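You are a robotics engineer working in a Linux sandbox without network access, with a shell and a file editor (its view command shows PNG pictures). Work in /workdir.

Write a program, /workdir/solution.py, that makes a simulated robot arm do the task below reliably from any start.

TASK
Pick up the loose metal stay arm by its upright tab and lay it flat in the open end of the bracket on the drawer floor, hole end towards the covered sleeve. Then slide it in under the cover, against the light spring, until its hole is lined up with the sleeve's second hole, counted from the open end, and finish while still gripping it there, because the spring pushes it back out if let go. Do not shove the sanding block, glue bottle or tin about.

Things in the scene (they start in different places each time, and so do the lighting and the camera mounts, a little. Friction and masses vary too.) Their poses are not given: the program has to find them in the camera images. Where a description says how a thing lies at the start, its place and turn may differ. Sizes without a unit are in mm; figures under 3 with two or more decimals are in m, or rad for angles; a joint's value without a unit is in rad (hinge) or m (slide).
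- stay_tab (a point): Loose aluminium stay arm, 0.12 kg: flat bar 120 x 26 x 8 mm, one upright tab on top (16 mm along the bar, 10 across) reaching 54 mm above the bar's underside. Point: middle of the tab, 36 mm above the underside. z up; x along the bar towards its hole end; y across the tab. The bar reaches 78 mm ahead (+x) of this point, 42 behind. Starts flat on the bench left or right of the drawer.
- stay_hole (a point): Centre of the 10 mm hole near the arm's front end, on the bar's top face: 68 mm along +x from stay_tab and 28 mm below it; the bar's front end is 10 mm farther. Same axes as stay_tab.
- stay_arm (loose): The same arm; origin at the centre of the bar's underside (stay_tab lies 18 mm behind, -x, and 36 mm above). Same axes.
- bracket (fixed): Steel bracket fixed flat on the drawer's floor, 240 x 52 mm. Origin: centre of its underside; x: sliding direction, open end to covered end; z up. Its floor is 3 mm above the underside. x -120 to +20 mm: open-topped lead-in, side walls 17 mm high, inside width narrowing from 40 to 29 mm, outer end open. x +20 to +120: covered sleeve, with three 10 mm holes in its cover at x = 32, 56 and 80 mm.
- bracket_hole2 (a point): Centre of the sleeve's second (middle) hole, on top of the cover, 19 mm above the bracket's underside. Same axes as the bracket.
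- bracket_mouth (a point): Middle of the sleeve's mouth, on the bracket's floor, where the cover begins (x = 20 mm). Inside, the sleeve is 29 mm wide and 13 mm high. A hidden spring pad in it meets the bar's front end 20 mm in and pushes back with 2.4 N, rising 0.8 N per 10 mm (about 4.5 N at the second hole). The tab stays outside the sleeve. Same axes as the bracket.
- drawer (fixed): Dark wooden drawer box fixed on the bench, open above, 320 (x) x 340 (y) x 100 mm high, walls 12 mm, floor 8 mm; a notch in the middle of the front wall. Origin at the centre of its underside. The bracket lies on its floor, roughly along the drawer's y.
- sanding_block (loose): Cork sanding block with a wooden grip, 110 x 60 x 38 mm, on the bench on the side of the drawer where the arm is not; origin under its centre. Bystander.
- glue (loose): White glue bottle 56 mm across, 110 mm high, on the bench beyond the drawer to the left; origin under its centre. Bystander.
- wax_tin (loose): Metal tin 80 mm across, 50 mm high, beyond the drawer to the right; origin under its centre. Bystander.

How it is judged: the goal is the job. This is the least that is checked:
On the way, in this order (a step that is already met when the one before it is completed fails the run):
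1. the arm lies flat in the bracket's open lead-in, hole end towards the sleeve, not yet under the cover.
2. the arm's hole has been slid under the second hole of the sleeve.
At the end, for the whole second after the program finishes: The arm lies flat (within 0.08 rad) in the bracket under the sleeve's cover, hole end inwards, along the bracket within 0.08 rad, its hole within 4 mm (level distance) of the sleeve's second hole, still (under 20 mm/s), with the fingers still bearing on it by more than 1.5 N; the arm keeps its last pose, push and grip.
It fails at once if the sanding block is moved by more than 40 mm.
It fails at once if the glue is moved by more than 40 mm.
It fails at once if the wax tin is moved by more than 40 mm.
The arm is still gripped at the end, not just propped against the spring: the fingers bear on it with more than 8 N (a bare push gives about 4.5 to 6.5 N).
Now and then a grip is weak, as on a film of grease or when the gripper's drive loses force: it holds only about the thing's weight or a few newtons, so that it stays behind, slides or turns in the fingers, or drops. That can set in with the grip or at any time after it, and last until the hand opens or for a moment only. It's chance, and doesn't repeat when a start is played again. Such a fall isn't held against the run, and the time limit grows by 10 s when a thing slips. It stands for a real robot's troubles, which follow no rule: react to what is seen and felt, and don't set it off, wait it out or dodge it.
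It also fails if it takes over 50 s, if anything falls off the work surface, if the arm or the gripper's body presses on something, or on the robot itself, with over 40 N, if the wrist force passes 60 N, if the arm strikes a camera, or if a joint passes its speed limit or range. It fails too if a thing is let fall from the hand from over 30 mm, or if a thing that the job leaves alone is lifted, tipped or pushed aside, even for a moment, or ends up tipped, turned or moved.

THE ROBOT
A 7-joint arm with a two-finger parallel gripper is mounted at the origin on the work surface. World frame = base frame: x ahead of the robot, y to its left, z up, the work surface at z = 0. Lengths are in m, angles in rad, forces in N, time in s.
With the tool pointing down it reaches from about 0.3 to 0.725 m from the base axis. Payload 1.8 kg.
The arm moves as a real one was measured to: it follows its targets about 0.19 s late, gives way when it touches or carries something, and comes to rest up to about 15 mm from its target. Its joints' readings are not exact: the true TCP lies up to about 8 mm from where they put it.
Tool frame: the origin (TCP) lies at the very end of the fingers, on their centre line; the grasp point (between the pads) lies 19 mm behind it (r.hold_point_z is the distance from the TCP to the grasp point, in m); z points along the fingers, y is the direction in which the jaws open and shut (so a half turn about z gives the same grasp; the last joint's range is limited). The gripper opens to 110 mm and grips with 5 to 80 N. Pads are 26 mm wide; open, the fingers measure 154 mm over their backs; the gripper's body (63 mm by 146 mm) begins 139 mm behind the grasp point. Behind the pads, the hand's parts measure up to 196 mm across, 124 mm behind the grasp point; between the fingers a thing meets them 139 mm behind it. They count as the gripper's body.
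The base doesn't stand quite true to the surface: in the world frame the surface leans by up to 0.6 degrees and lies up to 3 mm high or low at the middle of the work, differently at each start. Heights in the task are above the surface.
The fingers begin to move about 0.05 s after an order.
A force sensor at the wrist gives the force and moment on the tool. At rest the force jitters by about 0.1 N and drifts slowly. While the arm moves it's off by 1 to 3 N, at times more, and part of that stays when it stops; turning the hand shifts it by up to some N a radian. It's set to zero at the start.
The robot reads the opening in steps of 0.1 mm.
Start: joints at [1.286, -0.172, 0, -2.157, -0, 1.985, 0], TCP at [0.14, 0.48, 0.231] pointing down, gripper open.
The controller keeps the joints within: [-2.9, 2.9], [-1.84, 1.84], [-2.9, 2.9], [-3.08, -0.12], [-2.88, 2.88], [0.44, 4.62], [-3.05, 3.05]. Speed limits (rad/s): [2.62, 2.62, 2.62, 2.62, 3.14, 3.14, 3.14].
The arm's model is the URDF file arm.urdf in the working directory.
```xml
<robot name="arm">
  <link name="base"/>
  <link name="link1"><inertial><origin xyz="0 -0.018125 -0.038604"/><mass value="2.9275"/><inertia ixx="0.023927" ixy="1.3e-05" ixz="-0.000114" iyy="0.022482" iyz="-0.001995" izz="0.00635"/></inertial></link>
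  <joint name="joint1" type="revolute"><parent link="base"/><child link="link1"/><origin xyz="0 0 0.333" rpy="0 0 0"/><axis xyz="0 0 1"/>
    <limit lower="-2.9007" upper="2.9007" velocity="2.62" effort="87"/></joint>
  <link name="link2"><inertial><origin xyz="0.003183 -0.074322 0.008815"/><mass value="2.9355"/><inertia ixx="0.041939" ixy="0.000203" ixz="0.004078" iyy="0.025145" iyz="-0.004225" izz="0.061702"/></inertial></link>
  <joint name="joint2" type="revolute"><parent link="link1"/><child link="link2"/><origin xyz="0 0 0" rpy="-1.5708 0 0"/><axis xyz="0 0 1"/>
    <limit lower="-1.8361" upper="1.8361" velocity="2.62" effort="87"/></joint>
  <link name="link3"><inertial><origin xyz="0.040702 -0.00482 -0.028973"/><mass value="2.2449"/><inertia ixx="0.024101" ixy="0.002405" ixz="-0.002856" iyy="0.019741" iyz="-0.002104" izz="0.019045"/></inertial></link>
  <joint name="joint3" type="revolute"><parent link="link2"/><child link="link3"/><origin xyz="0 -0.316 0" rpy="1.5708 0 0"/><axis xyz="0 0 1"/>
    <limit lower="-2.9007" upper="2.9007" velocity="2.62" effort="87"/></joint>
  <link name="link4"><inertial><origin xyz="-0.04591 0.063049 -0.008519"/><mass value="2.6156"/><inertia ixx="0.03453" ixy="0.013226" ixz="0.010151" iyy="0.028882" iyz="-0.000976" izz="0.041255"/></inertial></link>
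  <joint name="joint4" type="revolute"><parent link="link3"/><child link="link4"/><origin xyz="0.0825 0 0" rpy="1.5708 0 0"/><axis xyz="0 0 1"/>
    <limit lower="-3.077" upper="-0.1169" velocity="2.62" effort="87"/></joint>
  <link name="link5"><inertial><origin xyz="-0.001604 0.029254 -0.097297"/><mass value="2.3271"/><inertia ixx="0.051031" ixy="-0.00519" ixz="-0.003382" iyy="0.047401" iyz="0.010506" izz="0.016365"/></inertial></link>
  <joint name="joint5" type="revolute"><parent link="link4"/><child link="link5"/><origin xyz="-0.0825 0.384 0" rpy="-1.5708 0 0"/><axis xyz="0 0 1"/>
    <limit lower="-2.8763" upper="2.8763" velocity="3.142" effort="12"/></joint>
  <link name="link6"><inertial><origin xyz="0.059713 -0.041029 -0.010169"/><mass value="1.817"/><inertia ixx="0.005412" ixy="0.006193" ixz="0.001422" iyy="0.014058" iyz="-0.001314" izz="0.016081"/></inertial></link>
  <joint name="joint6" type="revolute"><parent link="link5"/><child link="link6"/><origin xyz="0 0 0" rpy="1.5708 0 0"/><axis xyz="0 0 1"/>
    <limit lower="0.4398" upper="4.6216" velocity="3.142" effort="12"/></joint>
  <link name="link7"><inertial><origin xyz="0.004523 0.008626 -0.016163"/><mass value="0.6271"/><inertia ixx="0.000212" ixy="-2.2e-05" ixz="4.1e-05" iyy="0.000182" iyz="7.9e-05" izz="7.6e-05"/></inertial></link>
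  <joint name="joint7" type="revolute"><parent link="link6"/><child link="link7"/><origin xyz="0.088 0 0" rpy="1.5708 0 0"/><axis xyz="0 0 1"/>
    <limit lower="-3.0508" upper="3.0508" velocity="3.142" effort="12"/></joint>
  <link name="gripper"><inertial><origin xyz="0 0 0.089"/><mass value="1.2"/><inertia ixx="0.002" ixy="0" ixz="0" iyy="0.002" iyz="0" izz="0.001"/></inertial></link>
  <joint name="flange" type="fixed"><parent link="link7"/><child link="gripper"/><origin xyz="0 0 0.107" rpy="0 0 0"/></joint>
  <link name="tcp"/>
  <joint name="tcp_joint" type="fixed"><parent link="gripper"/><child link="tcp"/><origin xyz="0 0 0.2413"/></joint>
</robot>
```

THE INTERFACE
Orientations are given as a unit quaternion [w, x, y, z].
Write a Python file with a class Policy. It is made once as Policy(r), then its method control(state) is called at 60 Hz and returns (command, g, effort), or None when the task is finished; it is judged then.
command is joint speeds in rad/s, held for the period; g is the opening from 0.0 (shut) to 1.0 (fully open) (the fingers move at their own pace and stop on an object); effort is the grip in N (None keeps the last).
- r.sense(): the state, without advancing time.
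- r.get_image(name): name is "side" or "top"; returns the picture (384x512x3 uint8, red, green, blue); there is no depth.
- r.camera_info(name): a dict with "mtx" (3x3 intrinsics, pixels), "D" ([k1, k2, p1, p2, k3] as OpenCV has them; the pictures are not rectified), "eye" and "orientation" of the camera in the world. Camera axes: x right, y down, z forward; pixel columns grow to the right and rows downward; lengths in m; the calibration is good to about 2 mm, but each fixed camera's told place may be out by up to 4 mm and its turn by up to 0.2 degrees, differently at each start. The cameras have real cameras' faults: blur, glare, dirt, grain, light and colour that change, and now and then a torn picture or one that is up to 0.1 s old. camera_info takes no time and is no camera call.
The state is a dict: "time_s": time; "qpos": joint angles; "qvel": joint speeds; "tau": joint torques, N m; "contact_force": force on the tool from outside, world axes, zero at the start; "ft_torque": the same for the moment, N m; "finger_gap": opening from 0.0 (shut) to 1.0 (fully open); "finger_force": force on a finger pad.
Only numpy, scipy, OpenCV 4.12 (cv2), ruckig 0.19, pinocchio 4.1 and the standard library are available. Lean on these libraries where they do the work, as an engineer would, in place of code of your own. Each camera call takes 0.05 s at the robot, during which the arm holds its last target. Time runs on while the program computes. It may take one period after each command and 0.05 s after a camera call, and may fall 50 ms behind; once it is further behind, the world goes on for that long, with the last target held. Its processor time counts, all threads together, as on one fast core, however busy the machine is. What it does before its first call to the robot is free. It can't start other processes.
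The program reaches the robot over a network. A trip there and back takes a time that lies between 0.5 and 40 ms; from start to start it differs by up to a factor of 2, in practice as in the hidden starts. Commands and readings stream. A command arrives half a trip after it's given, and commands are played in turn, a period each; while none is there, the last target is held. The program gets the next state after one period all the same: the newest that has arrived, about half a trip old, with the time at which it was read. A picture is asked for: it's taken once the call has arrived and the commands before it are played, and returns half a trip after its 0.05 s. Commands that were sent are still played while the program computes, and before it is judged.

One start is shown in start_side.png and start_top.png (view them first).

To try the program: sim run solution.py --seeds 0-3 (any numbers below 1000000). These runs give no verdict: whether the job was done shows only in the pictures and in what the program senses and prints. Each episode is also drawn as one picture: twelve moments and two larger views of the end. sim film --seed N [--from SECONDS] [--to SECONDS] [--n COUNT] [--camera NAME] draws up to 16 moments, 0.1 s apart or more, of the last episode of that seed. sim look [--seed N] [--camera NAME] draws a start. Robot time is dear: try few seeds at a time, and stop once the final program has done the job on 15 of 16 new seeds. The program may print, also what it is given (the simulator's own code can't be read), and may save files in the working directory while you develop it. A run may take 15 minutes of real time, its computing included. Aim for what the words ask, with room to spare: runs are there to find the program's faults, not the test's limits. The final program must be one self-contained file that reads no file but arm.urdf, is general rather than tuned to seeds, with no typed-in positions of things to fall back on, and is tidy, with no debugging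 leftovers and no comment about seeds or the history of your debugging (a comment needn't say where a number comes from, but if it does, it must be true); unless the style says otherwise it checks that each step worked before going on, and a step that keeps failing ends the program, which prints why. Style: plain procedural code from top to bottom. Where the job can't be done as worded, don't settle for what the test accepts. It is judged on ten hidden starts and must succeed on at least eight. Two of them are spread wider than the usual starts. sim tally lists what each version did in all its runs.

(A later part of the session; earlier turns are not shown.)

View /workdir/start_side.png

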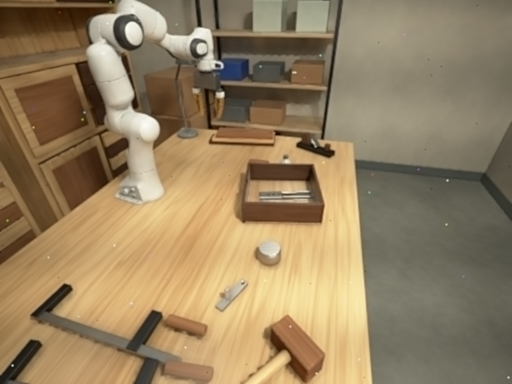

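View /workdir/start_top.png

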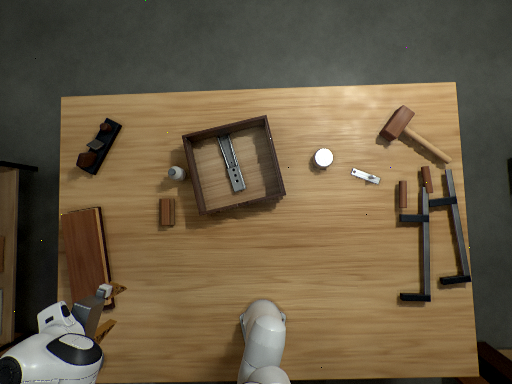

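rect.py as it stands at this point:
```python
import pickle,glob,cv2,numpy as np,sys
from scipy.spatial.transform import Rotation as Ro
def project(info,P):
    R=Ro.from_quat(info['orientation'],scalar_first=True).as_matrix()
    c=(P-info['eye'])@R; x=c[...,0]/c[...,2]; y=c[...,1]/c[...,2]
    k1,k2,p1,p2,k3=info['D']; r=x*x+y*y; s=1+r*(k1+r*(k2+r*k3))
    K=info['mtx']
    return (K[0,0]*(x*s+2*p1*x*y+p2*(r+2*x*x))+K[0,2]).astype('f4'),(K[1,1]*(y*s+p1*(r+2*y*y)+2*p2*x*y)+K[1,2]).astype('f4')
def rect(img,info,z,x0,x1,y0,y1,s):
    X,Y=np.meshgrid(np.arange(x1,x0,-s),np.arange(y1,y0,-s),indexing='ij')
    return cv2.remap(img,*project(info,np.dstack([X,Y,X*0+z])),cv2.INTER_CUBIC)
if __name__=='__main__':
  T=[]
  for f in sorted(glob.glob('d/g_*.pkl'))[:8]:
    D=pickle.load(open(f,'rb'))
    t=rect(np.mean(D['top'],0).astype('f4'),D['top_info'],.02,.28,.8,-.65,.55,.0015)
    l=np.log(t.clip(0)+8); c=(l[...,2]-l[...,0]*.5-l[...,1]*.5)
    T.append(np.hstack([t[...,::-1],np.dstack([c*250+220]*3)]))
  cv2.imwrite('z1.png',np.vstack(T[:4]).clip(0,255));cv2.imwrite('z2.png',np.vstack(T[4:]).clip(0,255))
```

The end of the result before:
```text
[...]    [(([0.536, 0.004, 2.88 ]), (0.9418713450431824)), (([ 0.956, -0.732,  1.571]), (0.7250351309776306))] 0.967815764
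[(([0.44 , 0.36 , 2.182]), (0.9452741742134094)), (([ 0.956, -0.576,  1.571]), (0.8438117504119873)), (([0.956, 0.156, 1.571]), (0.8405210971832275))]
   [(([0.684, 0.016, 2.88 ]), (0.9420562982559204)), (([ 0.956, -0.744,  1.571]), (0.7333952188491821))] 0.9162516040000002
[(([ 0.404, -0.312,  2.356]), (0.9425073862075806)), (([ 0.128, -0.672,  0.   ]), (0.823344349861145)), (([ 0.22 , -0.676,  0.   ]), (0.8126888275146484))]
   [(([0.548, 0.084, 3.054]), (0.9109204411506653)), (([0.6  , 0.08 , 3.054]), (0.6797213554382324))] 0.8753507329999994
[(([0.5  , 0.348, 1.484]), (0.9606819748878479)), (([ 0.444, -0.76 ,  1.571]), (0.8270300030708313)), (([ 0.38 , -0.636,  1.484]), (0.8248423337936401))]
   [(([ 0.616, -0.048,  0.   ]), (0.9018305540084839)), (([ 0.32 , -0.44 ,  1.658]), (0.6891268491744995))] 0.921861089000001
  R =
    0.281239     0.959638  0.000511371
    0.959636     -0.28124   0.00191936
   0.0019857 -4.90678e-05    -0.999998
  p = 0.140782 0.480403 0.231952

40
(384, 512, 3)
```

```bash
cd /workdir; cat > exp1.py <<'E'
import pickle,time,pinocchio as pin
E
cat vis.py >> exp1.py; cat >> exp1.py <<'E'
DT=1/60
M=pin.buildModelFromUrdf('arm.urdf');DA=M.createData();TCP=M.getFrameId('tcp')
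def fk(q):
    pin.framesForwardKinematics(M,DA,q);return DA.oMf[TCP].translation.copy(),DA.oMf[TCP].rotation.copy()
def ik(p,R,q,n=3):
    q=q.copy()
    for _ in range(n):
        p0,R0=fk(q);J=pin.computeFrameJacobian(M,DA,q,TCP,pin.LOCAL_WORLD_ALIGNED)
        e=np.r_[p-p0,pin.log3(R@R0.T)]
        Ji=J.T@np.linalg.inv(J@J.T+1e-5*np.eye(6))
        z=np.zeros(7);z[2]=-0.02*q[2]
        q+=Ji@e+z-Ji@J@z
    return q
LEAN=0.44
def hand(tab,yaw):
    R=turn('z',yaw+np.pi)@turn('y',-LEAN)@turn('x',np.pi)
    return tab+R[:,2]*0.0189,R
class Policy:
    def __init__(s,r):
        s.r=r;s.st=r.sense();s.q=s.st['qpos'].copy();s.qc=s.q.copy();s.b=np.zeros(7);s.H=[s.q]*12;s.g=.5;s.e=60;s.ki=0;s.L=[];s.I=[];s.gen=s.run();s.tag=''
    def control(s,st):
        s.st=st
        try: next(s.gen)
        except StopIteration:
            pickle.dump(dict(L=s.L,I=s.I,cams={c:s.r.camera_info(c) for c in('top','side')},br=s.br,bar=s.bar),open('d/e_%d.pkl'%time.time_ns(),'wb'));return None
        s.H.append(s.q);s.b+=s.ki*DT*(s.H[-12]-st['qpos'])
        v=(s.q+s.b-s.qc)/DT;s.qc=s.qc+v*DT
        s.L.append(dict(st,ref=s.q,cmd=s.qc,tag=s.tag))
        return v,s.g,s.e
    def move(s,tab,yaw,T):
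        p1,R1=hand(tab,yaw);p0,R0=fk(s.q);w=pin.log3(R1@R0.T);n=int(T*60)
        for i in range(1,n+1):
            u=i/n;u=u**3*(10-15*u+6*u*u)
            s.q=ik(p0+(p1-p0)*u,pin.exp3(w*u)@R0,s.q);yield
    def wait(s,T):
        for i in range(int(T*60)):yield
    def pic(s,n=3):
        d={c:np.mean([s.r.get_image(c) for i in range(n)],0).astype('f4') for c in('top','side')};d['q']=s.st['qpos'];d['tag']=s.tag;s.I.append(d);return d['top']
    def run(s):
        im=s.pic();cam=s.r.camera_info('top')
        s.bar=bar=candidates(im,cam,.12,.026,.005,1)[0][0];s.br=br=candidates(im,cam,.24,.052,.02,1)[0][0]
        if br[2]<1.5:br[2]+=np.pi
        ex=np.array([np.cos(bar[2]),np.sin(bar[2]),0]);tab=np.r_[bar[:2],.044]-.018*ex;Z=np.array([0,0,1.])
        s.tag='go';yield from s.move(tab+Z*.16,bar[2],3);yield from s.wait(.6)
        s.tag='down';yield from s.move(tab+Z*.06,bar[2],1);yield from s.wait(.6)
        s.tag='int';s.ki=2;yield from s.wait(1.)
        s.tag='down2';yield from s.move(tab,bar[2],1);yield from s.wait(1)
        s.pic();s.tag='close';s.ki=0;s.g=0;yield from s.wait(1.2);s.pic();s.ki=2
        s.tag='lift';yield from s.move(tab+Z*.14,bar[2],1.2);yield from s.wait(.5);s.pic()
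        ex=np.array([np.cos(br[2]),np.sin(br[2]),0]);ey=np.cross(Z,ex);o=np.r_[br[:2],.011+.044]
        s.tag='carry';yield from s.move(o-.066*ex-.06*ey+Z*.13,br[2],2.2)
        s.tag='beside';yield from s.move(o-.066*ex-.06*ey+Z*.03,br[2],1.2);yield from s.wait(1);s.pic()
        s.tag='over';yield from s.move(o-.066*ex+Z*.03,br[2],1.);yield from s.wait(1);s.pic()
        s.tag='touch';f0=s.st['contact_force'];p=o-.066*ex+Z*.03
        for i in range(200):
            p=p-Z*.015*DT;s.q=ik(*hand(p,br[2]),s.q);yield
            if (s.st['contact_force']-f0)[2]>6:break
        s.ki=0;yield from s.wait(.6);s.pic();print('touch z',p[2]-o[2])
        s.tag='up';p=p+Z*.004;yield from s.move(p,br[2],.5);s.ki=2;yield from s.wait(.6)
        s.tag='slide'
        for i in range(216):
            p=p+ex*.015*DT;s.q=ik(*hand(p,br[2]),s.q);yield
            if np.linalg.norm(s.st['contact_force']-f0)>18:break
        s.tag='end';s.ki=0;yield from s.wait(1.5);s.pic()
E
sim run exp1.py --seeds 0-1
```

```text
seed 0: ran (29.11 s, 0.98 s of it while the program computed)
  peaks (forces smoothed over 0.04 s; joint_speed as a share of its limit): {'wrist_N': 19.29, 'joint_speed': 0.47}
  printed:
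    touch z 0.004999999999999977
seed 1: ran (29.13 s, 1.01 s of it while the program computed)
  peaks (forces smoothed over 0.04 s; joint_speed as a share of its limit): {'wrist_N': 18.13, 'joint_speed': 0.68}
  printed:
    touch z 0.002999999999999975
seed 0 drawn, picture: /workdir/pics/film_10_0.png
seed 1 drawn, picture: /workdir/pics/film_10_1.png
2 run
```

View /workdir/pics/film_10_0.png

```bash
cd /workdir; cat > plot.py <<'E'
import cv2,numpy as np
COL=[(0,0,220),(0,150,0),(220,0,0),(0,150,200),(200,0,200),(150,150,0),(0,0,0)]
def plot(t,panels,fn,tags=None,W=1700,H=210):
    out=[]
    for name,Y,*lim in panels:
        Y=np.array(Y).reshape(len(t),-1);im=np.full((H,W,3),255,'u1')
        lo,hi=lim[0] if lim else (Y.min(),Y.max()+1e-9)
        fx=lambda a:(50+(a-t[0])/(t[-1]-t[0])*(W-60));fy=lambda a:(H-8-(np.clip(a,lo,hi)-lo)/(hi-lo)*(H-16))
        for v in np.linspace(lo,hi,7):
            cv2.line(im,(50,int(fy(v))),(W,int(fy(v))),(220,)*3);cv2.putText(im,'%.3g'%v,(0,int(fy(v))+4),0,.4,(0,0,0))
        for a in np.arange(np.ceil(t[0]),t[-1]):
            cv2.line(im,(int(fx(a)),0),(int(fx(a)),H),(230,)*3);cv2.putText(im,'%d'%a,(int(fx(a)),H-2),0,.35,(0,0,0))
        if tags:
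            for i in range(1,len(t)):
                if tags[i]!=tags[i-1]:
                    cv2.line(im,(int(fx(t[i])),0),(int(fx(t[i])),H),(150,)*3);cv2.putText(im,tags[i],(int(fx(t[i])),25),0,.4,(0,0,0))
        for k in range(Y.shape[1]):cv2.polylines(im,[(np.c_[fx(t),fy(Y[:,k])]*16).astype('i4')],False,COL[k],1,cv2.LINE_AA,4)
        cv2.putText(im,name,(60,12),0,.5,(0,0,0));out.append(im)
    cv2.imwrite(fn,np.vstack(out))
E
cat > a1.py <<'E'
from exp1 import *
from plot import plot
import glob
from rect import rect
T=[]
for n,f in enumerate(sorted(glob.glob('d/e_*.pkl'))[-2:]):
    D=pickle.load(open(f,'rb'));L=D['L'];g=lambda k:np.array([l[k] for l in L]);t=g('time_s')
    P=lambda Q:np.array([fk(q)[0] for q in Q])*1000
    p,pr,pc=P(g('qpos')),P(g('ref')),P(g('cmd'));d=lambda a:np.r_[[a[0]]*11,a[:-11]]
    plot(t,[('p-ref(delayed)',p-d(pr),(-9,9)),('cmd-ref',pc-pr),('q-cmd mrad',1000*(g('qpos')-d(g('cmd'))),(-30,30)),('rot err mrad',[1000*pin.log3(fk(a)[1]@fk(b)[1].T) for a,b in zip(g('qpos'),d(g('ref')))],(-30,30)),('F',g('contact_force'),(-9,9)),('M',g('ft_torque')),('fing',np.c_[g('finger_force'),g('finger_gap')*110])],'p%d.png'%n,list(g('tag')))
    for c in('top','side'):
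        row=[]
        for I in D['I'][4:]:
            x,y=D['br'][:2];row.append(rect(I[c],D['cams'][c],.02,x-.16,x+.16,y-.15,y+.17,.0008)[...,::-1])
        T.append(np.hstack(row))
cv2.imwrite('z1.png',np.vstack(T).clip(0,255).astype('u1'))
E
python3 a1.py
```

View /workdir/p0.png

View /workdir/z1.png

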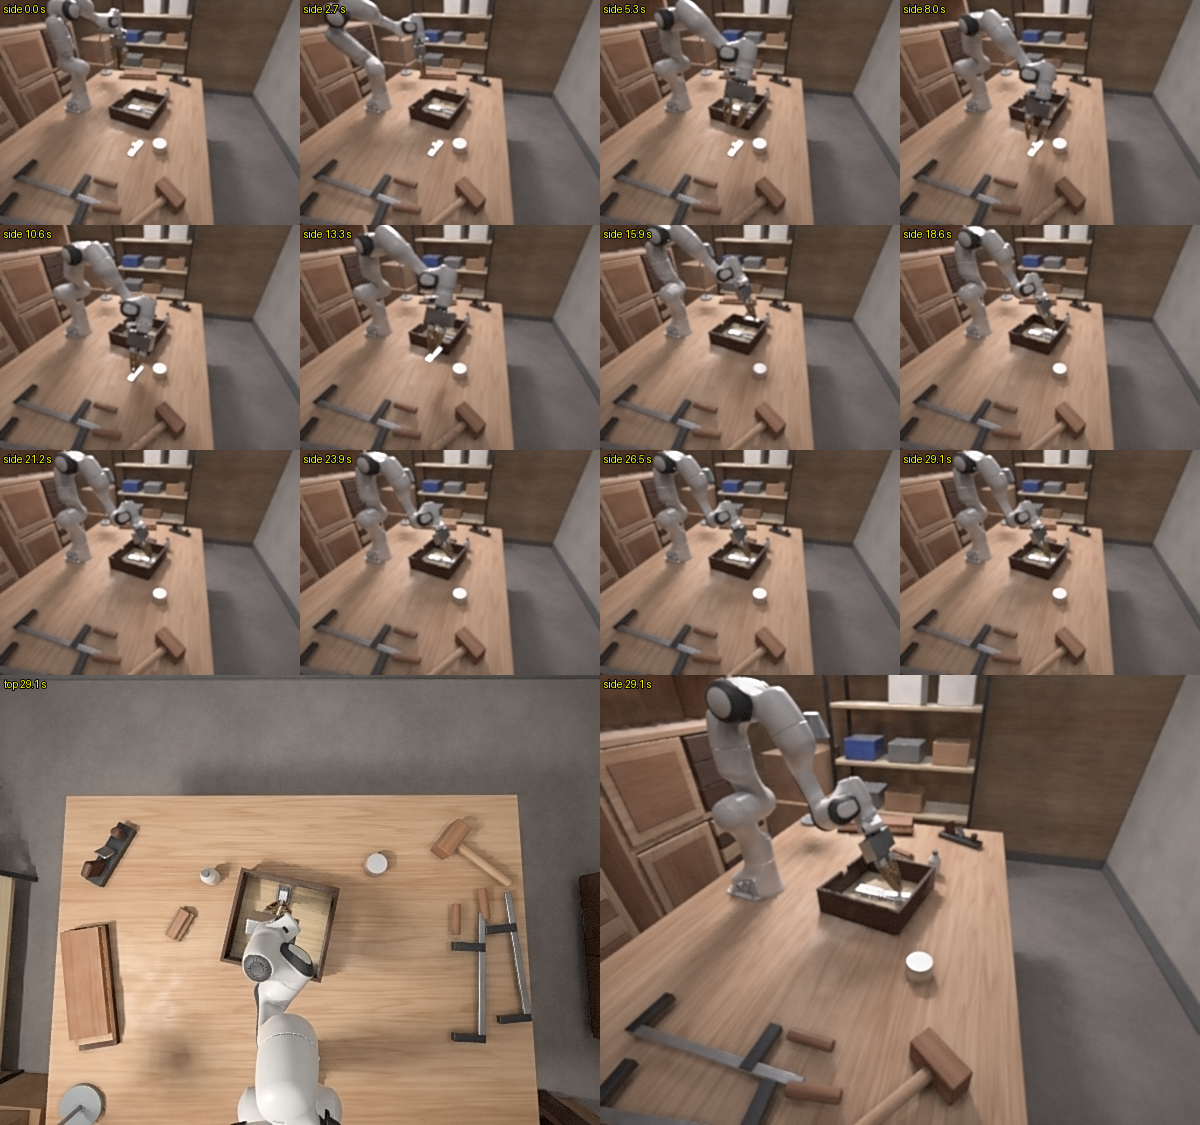

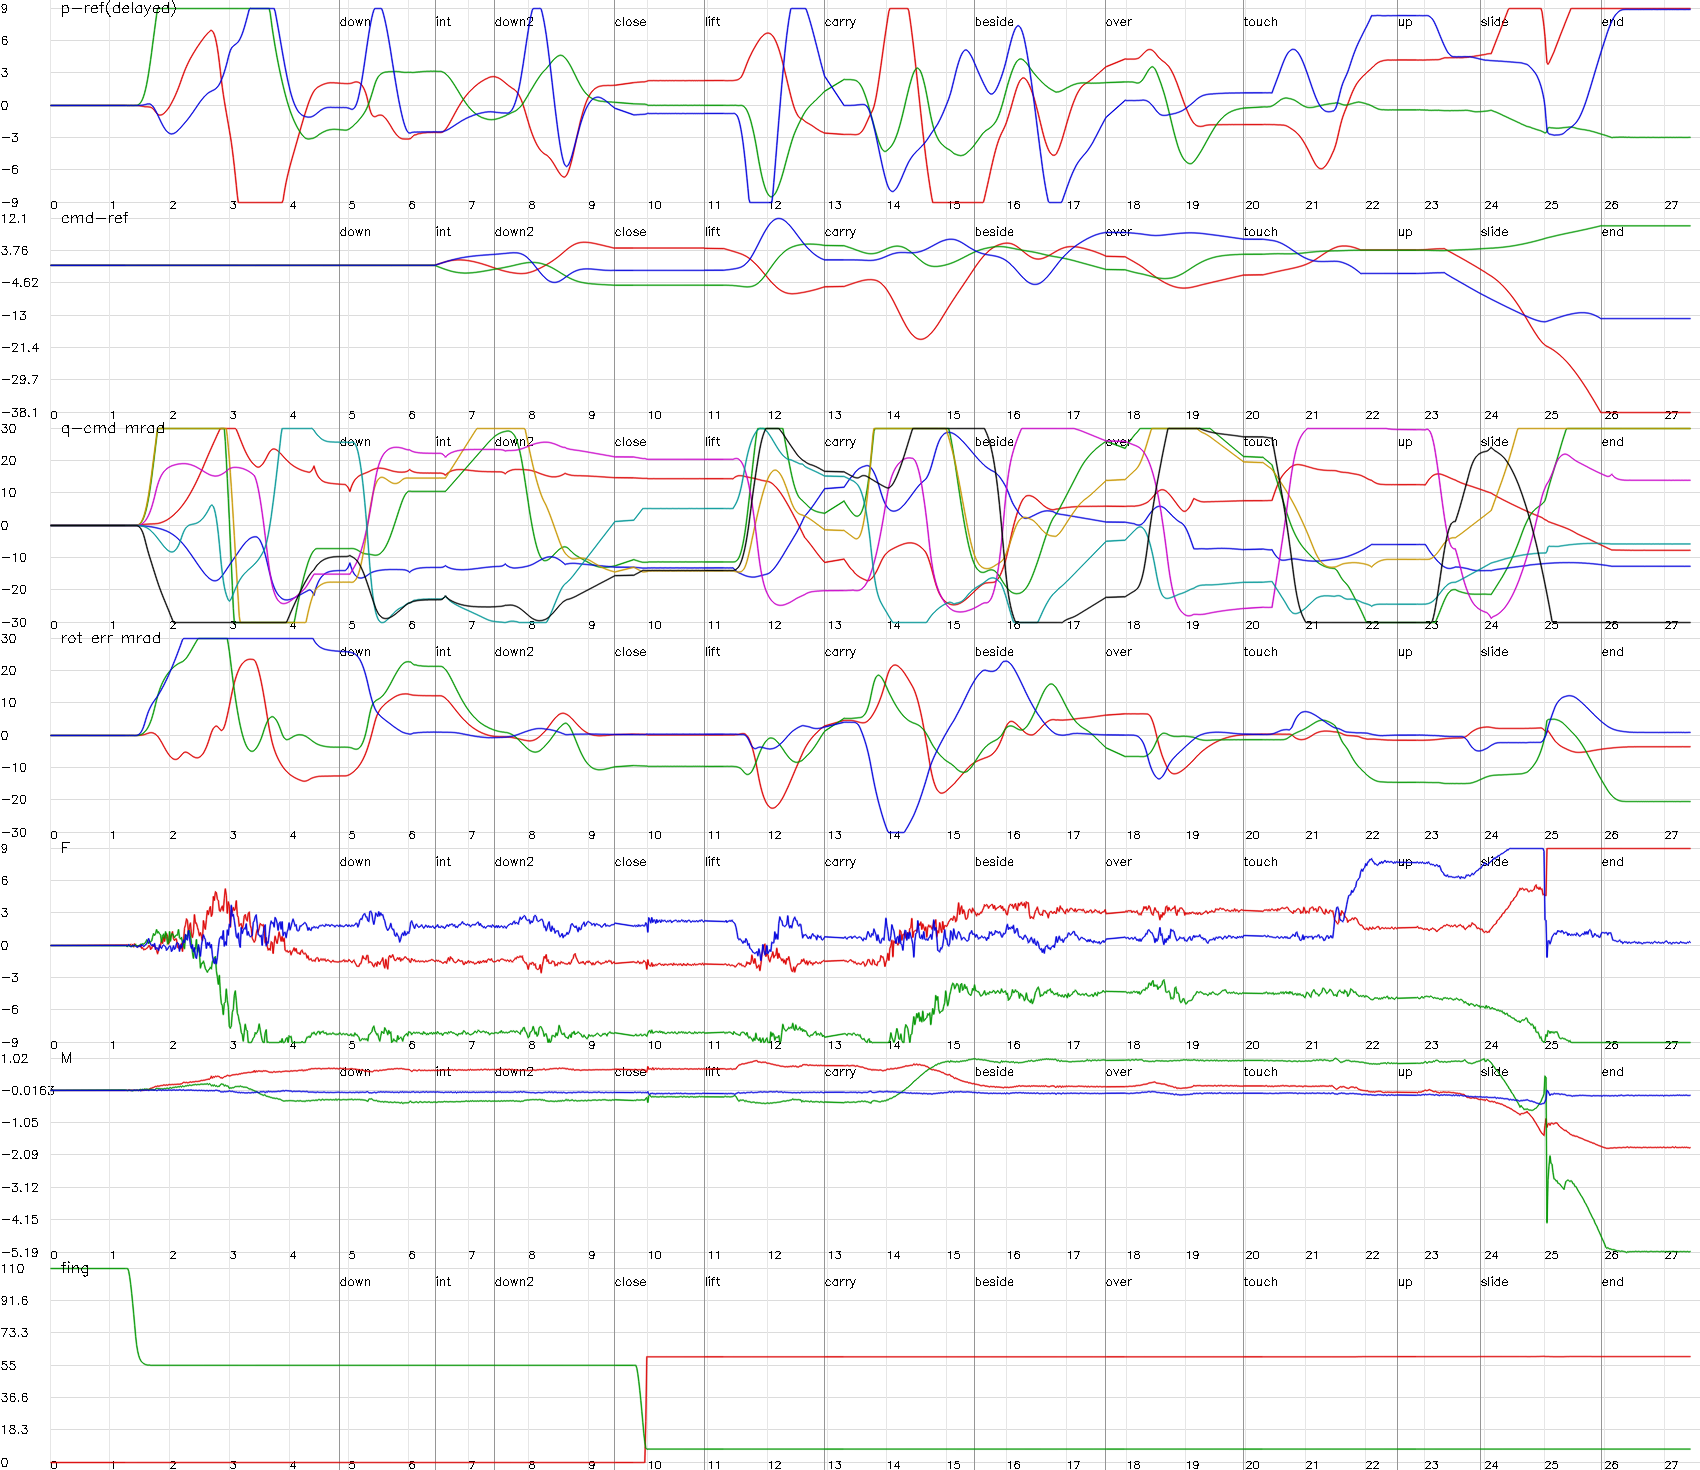

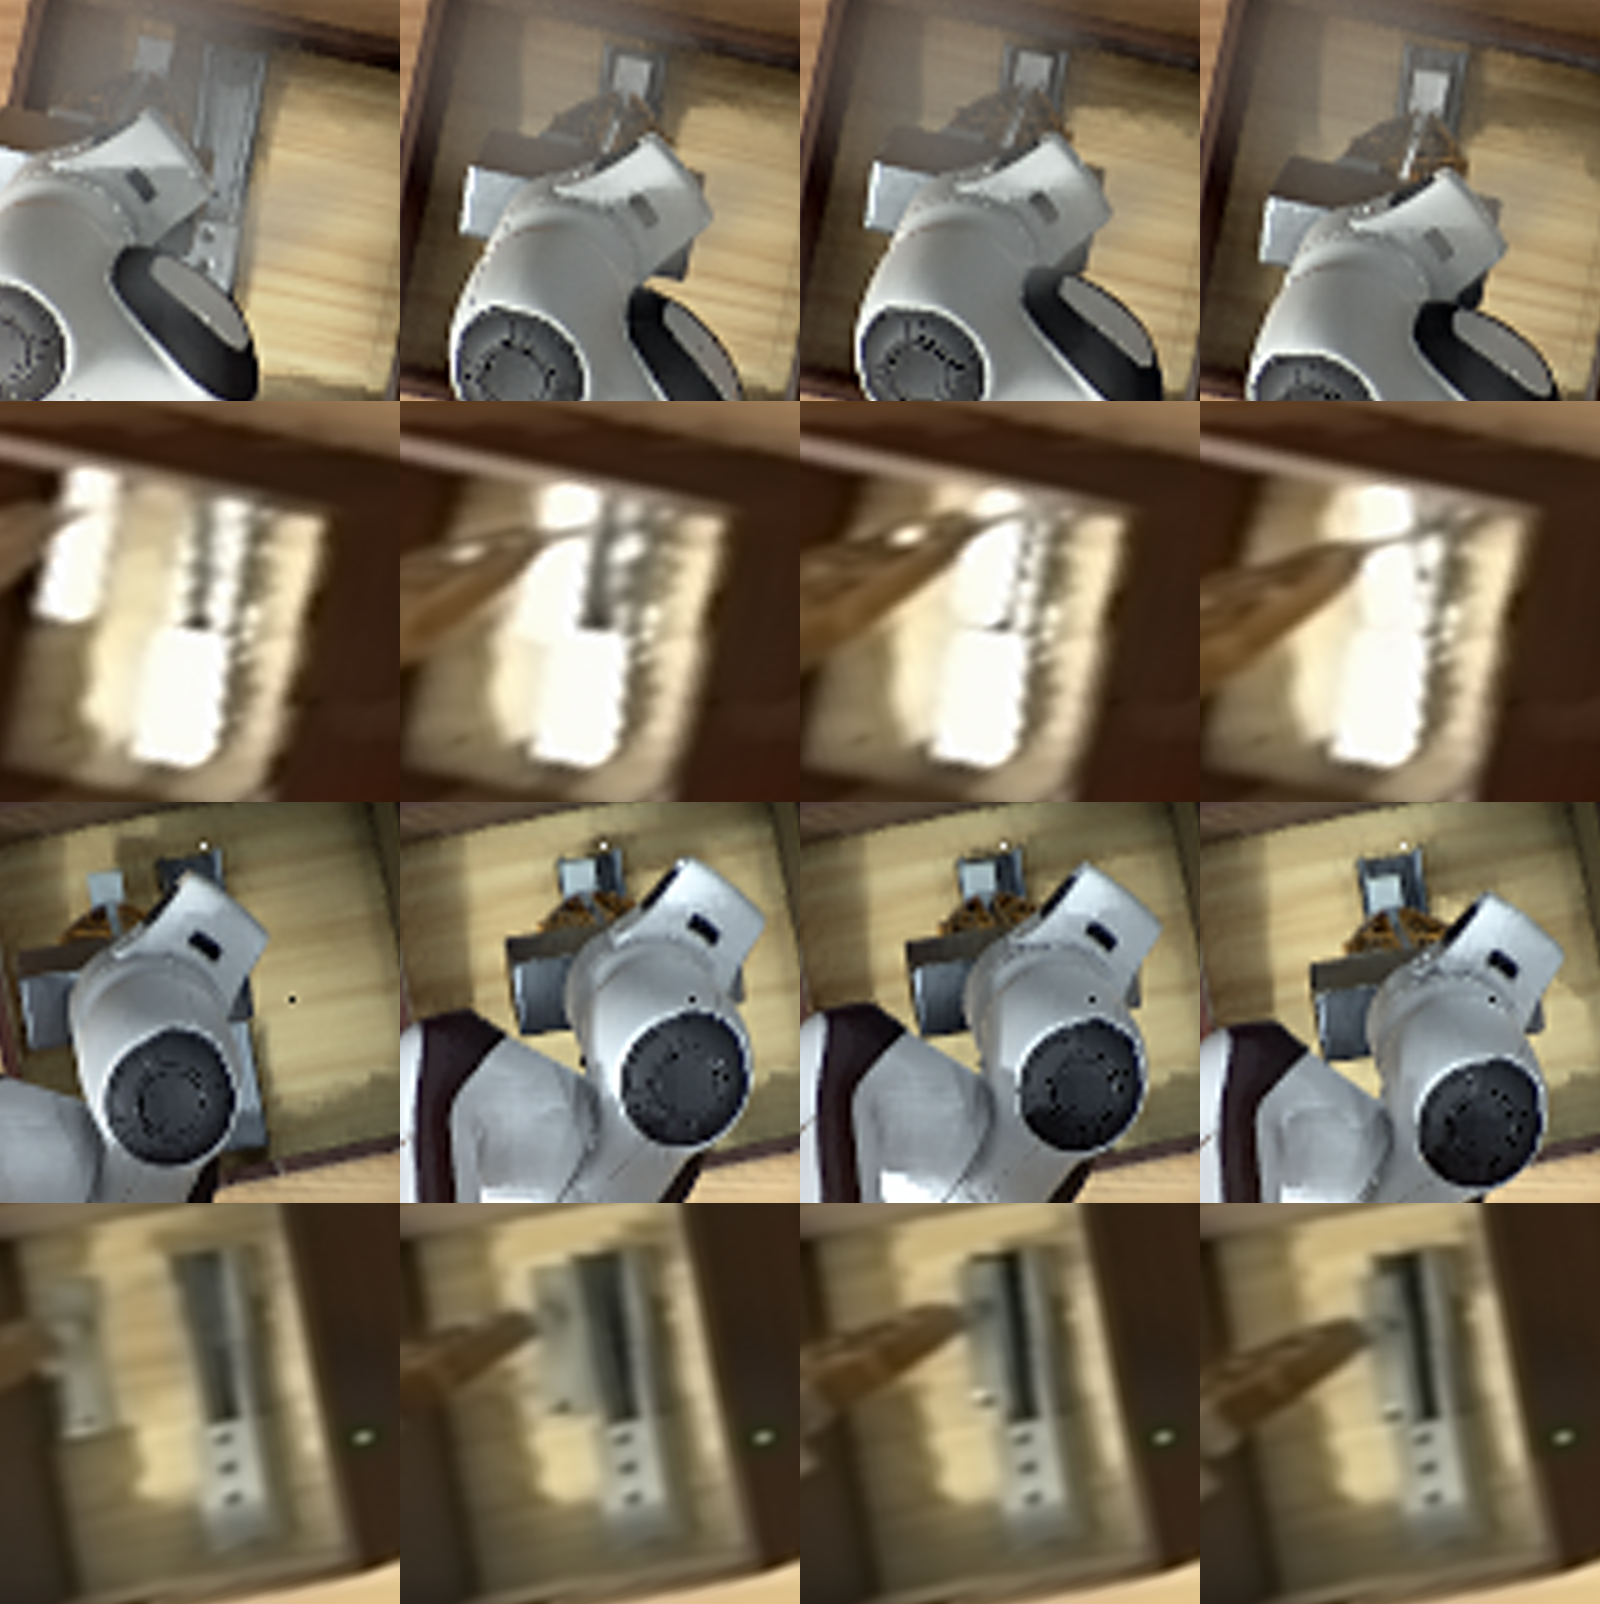

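```bash
cd /workdir; cat > id.py <<'E'
from exp1 import *
from plot import plot
import glob
np.set_printoptions(precision=3,suppress=True,linewidth=160)
for n,f in enumerate(sorted(glob.glob('d/e_*.pkl'))[-2:]):
    D=pickle.load(open(f,'rb'));L=D['L'];g=lambda k:np.array([l[k] for l in L]);t=g('time_s');q=g('qpos');v=g('qvel');c=g('cmd');tau=g('tau')
    print(np.unique(np.round(np.diff(t),3),return_counts=True))
    G=np.array([pin.computeGeneralizedGravity(M,DA,a).copy() for a in q]);Js=np.array([pin.computeFrameJacobian(M,DA,a,M.getFrameId('gripper'),pin.LOCAL_WORLD_ALIGNED).copy() for a in q])
    acc=np.gradient(cv2.GaussianBlur(v,(1,7),1.2),axis=0)*60
    ID=np.array([pin.rnea(M,DA,a,b,cc).copy() for a,b,cc in zip(q,v,acc)])
    N=int(np.argmax(g('tag')=='lift'))
    sl=slice(12,N)
    if n==0: plot(t,[('j%d tau-ID, err*40, v*5'%j,np.c_[(tau-ID)[:,j],40*(c-q)[:,j],v[:,j]*5],(-4,4)) for j in range(7)],'p0.png',list(g('tag')))
    N=int(np.argmax(g('tag')=='touch'));sl=slice(12,N)
    for dl in range(0,10):
        e=np.roll(c,dl,0)-q;cols=[]
        E=np.eye(7)
        for j in range(7):cols+=[e*E[j]]
        for j in range(7):cols+=[-v*E[j]]
        for x in (e,-v):
            for s in (slice(0,3),slice(3,6)):cols+=[np.einsum('nki,nkj,nj->ni',Js[:,s],Js[:,s],x)]
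        for j in range(7):cols+=[-np.tanh(v/.01)*E[j]]
        cols+=[-Js[:,2]*(t>11.7)[:,None]*9.81]
        A=np.stack([a[sl].ravel() for a in cols],1);b=(ID-G)[sl].ravel() ; b2=(tau-G)[sl].ravel()
        x=np.linalg.lstsq(A,b2,rcond=None)[0];print(dl,np.std(A@x-b2).round(3),x)
E
python3 id.py
```

View /workdir/p0.png

```text
(array([0.017, 0.317, 0.325, 1.258]), array([1455,    3,    3,    1]))
0 0.309 [ 33.655  23.228  27.576  13.037  25.13   13.988   5.897   7.404   6.496   5.254   3.98    5.032   2.37    0.659 168.355   4.624  23.097   1.261  -0.336
  -0.35   -0.135  -0.486  -0.306  -0.427  -0.13   -0.037]
1 0.272 [ 39.159  24.746  31.212  15.526  28.281  16.31    6.818   7.905   6.728   5.635   4.466   5.167   2.457   0.757 200.42    6.151  25.534   1.472  -0.24
  -0.294  -0.104  -0.403  -0.221  -0.343  -0.095  -0.024]
2 0.23 [ 44.094  25.963  35.123  18.404  31.196  18.93    7.793   8.138   6.881   5.91    4.972   5.149   2.507   0.861 241.476   7.805  28.455   1.64   -0.15
  -0.234  -0.074  -0.304  -0.141  -0.251  -0.061  -0.008]
3 0.184 [ 47.536  26.78   38.996  21.528  33.612  21.824   8.634   7.991   6.949   5.997   5.448   4.942   2.506   0.95  292.8     9.379  31.729   1.718  -0.078
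  -0.172  -0.049  -0.189  -0.074  -0.153  -0.034   0.01 ]
4 0.142 [ 48.646  27.252  42.332  24.544  35.305  24.912   9.122   7.422   6.958   5.813   5.805   4.534   2.44    1.013 353.75   10.598  34.905   1.663  -0.04
  -0.111  -0.035  -0.066  -0.026  -0.057  -0.024   0.029]
5 0.125 [ 47.072  27.661  44.52   26.835  36.161  28.006   9.142   6.496   6.962   5.3     5.923   3.945   2.289   1.049 420.173  11.194  37.135   1.458  -0.045
  -0.057  -0.038   0.051  -0.001   0.027  -0.036   0.05 ]
6 0.154 [ 43.214  28.42   45.021  27.643  36.218  30.797   8.766   5.372   7.008   4.455   5.698   3.229   2.032   1.072 483.678  11.019  37.332   1.129  -0.091
  -0.019  -0.063   0.14    0.002   0.088  -0.067   0.07 ]
7 0.216 [ 38.159  29.725  43.601  26.458  35.657  32.894   8.19    4.245   7.07    3.35    5.106   2.457   1.66    1.084 533.359  10.132  34.636   0.741  -0.168
  -0.006  -0.105   0.181  -0.015   0.119  -0.109   0.087]
8 0.29 [ 33.244  31.202  40.477  23.454  34.712  33.955   7.585   3.254   7.03    2.114   4.257   1.696   1.188   1.068 560.123   8.83   28.946   0.376  -0.256
  -0.028  -0.158   0.164  -0.043   0.117  -0.152   0.097]
9 0.362 [ 29.523  32.022  36.293  19.522  33.593  33.823   7.024   2.448   6.755   0.89    3.346   0.992   0.656   1.007 560.932   7.53   21.053   0.093  -0.337
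  -0.088  -0.212   0.099  -0.076   0.085  -0.188   0.099]
(array([0.017, 0.325, 0.333, 1.267]), array([1453,    5,    1,    1]))
0 0.341 [ 36.266  28.766  46.887   7.331  19.867  13.291   2.919   9.236   7.223  10.165   2.795   3.634   2.049   0.893 181.782  -0.025  24.893  -0.283  -0.173
  -0.288  -0.069  -0.429  -0.456  -0.502  -0.319  -0.032]
1 0.316 [ 41.935  31.482  47.379   8.727  23.934  15.841   3.144   9.558   7.536   9.663   3.189   4.044   2.233   0.907 206.953   0.068  26.256  -0.274  -0.129
  -0.222  -0.056  -0.396  -0.369  -0.43   -0.316  -0.019]
2 0.293 [ 47.     34.248  47.316  10.373  28.283  18.781   3.247   9.573   7.779   8.962   3.623   4.365   2.389   0.887 236.122   0.206  27.482  -0.255  -0.093
  -0.15   -0.047  -0.358  -0.275  -0.347  -0.314  -0.005]
3 0.275 [ 50.847  36.973  46.592  12.244  32.391  21.995   3.153   9.216   7.93    8.052   4.078   4.5     2.48    0.823 268.919   0.418  28.351  -0.223  -0.072
  -0.076  -0.046  -0.318  -0.186  -0.256  -0.316   0.011]
4 0.266 [ 52.963  39.551  45.158  14.231  35.574  25.231   2.804   8.479   7.968   6.944   4.512   4.365   2.461   0.716 304.016   0.728  28.544  -0.174  -0.068
  -0.004  -0.053  -0.279  -0.116  -0.162  -0.321   0.026]
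5 0.274 [ 53.063  41.853  43.062  16.113  37.292  28.101   2.195   7.414   7.874   5.681   4.864   3.938   2.292   0.576 338.799   1.158  27.685  -0.111  -0.084
   0.06   -0.071  -0.246  -0.076  -0.077  -0.33    0.041]
6 0.299 [ 51.151  43.718  40.49   17.561  37.443  30.176   1.378   6.13    7.631   4.34    5.059   3.279   1.957   0.425 369.359   1.702  25.431  -0.04   -0.119
   0.105  -0.101  -0.227  -0.068  -0.013  -0.341   0.053]
7 0.338 [ 47.52   44.954  37.769  18.233  36.389  31.155   0.451   4.766   7.224   3.018   5.034   2.499   1.482   0.285 391.146   2.327  21.624   0.028  -0.169
   0.123  -0.14   -0.228  -0.084   0.022  -0.354   0.061]
8 0.385 [ 42.713  45.365  35.286  17.928  34.693  31.01   -0.467   3.467   6.649   1.81    4.773   1.706   0.928   0.176 400.432   2.969  16.427   0.079  -0.227
   0.108  -0.185  -0.25   -0.114   0.026  -0.368   0.063]
9 0.434 [ 37.437  44.83   33.349  16.713  32.857  29.98   -1.269   2.343   5.924   0.775   4.324   0.968   0.368   0.106 396.028   3.548  10.348   0.104  -0.286
   0.058  -0.231  -0.292  -0.148   0.005  -0.38    0.059]
```

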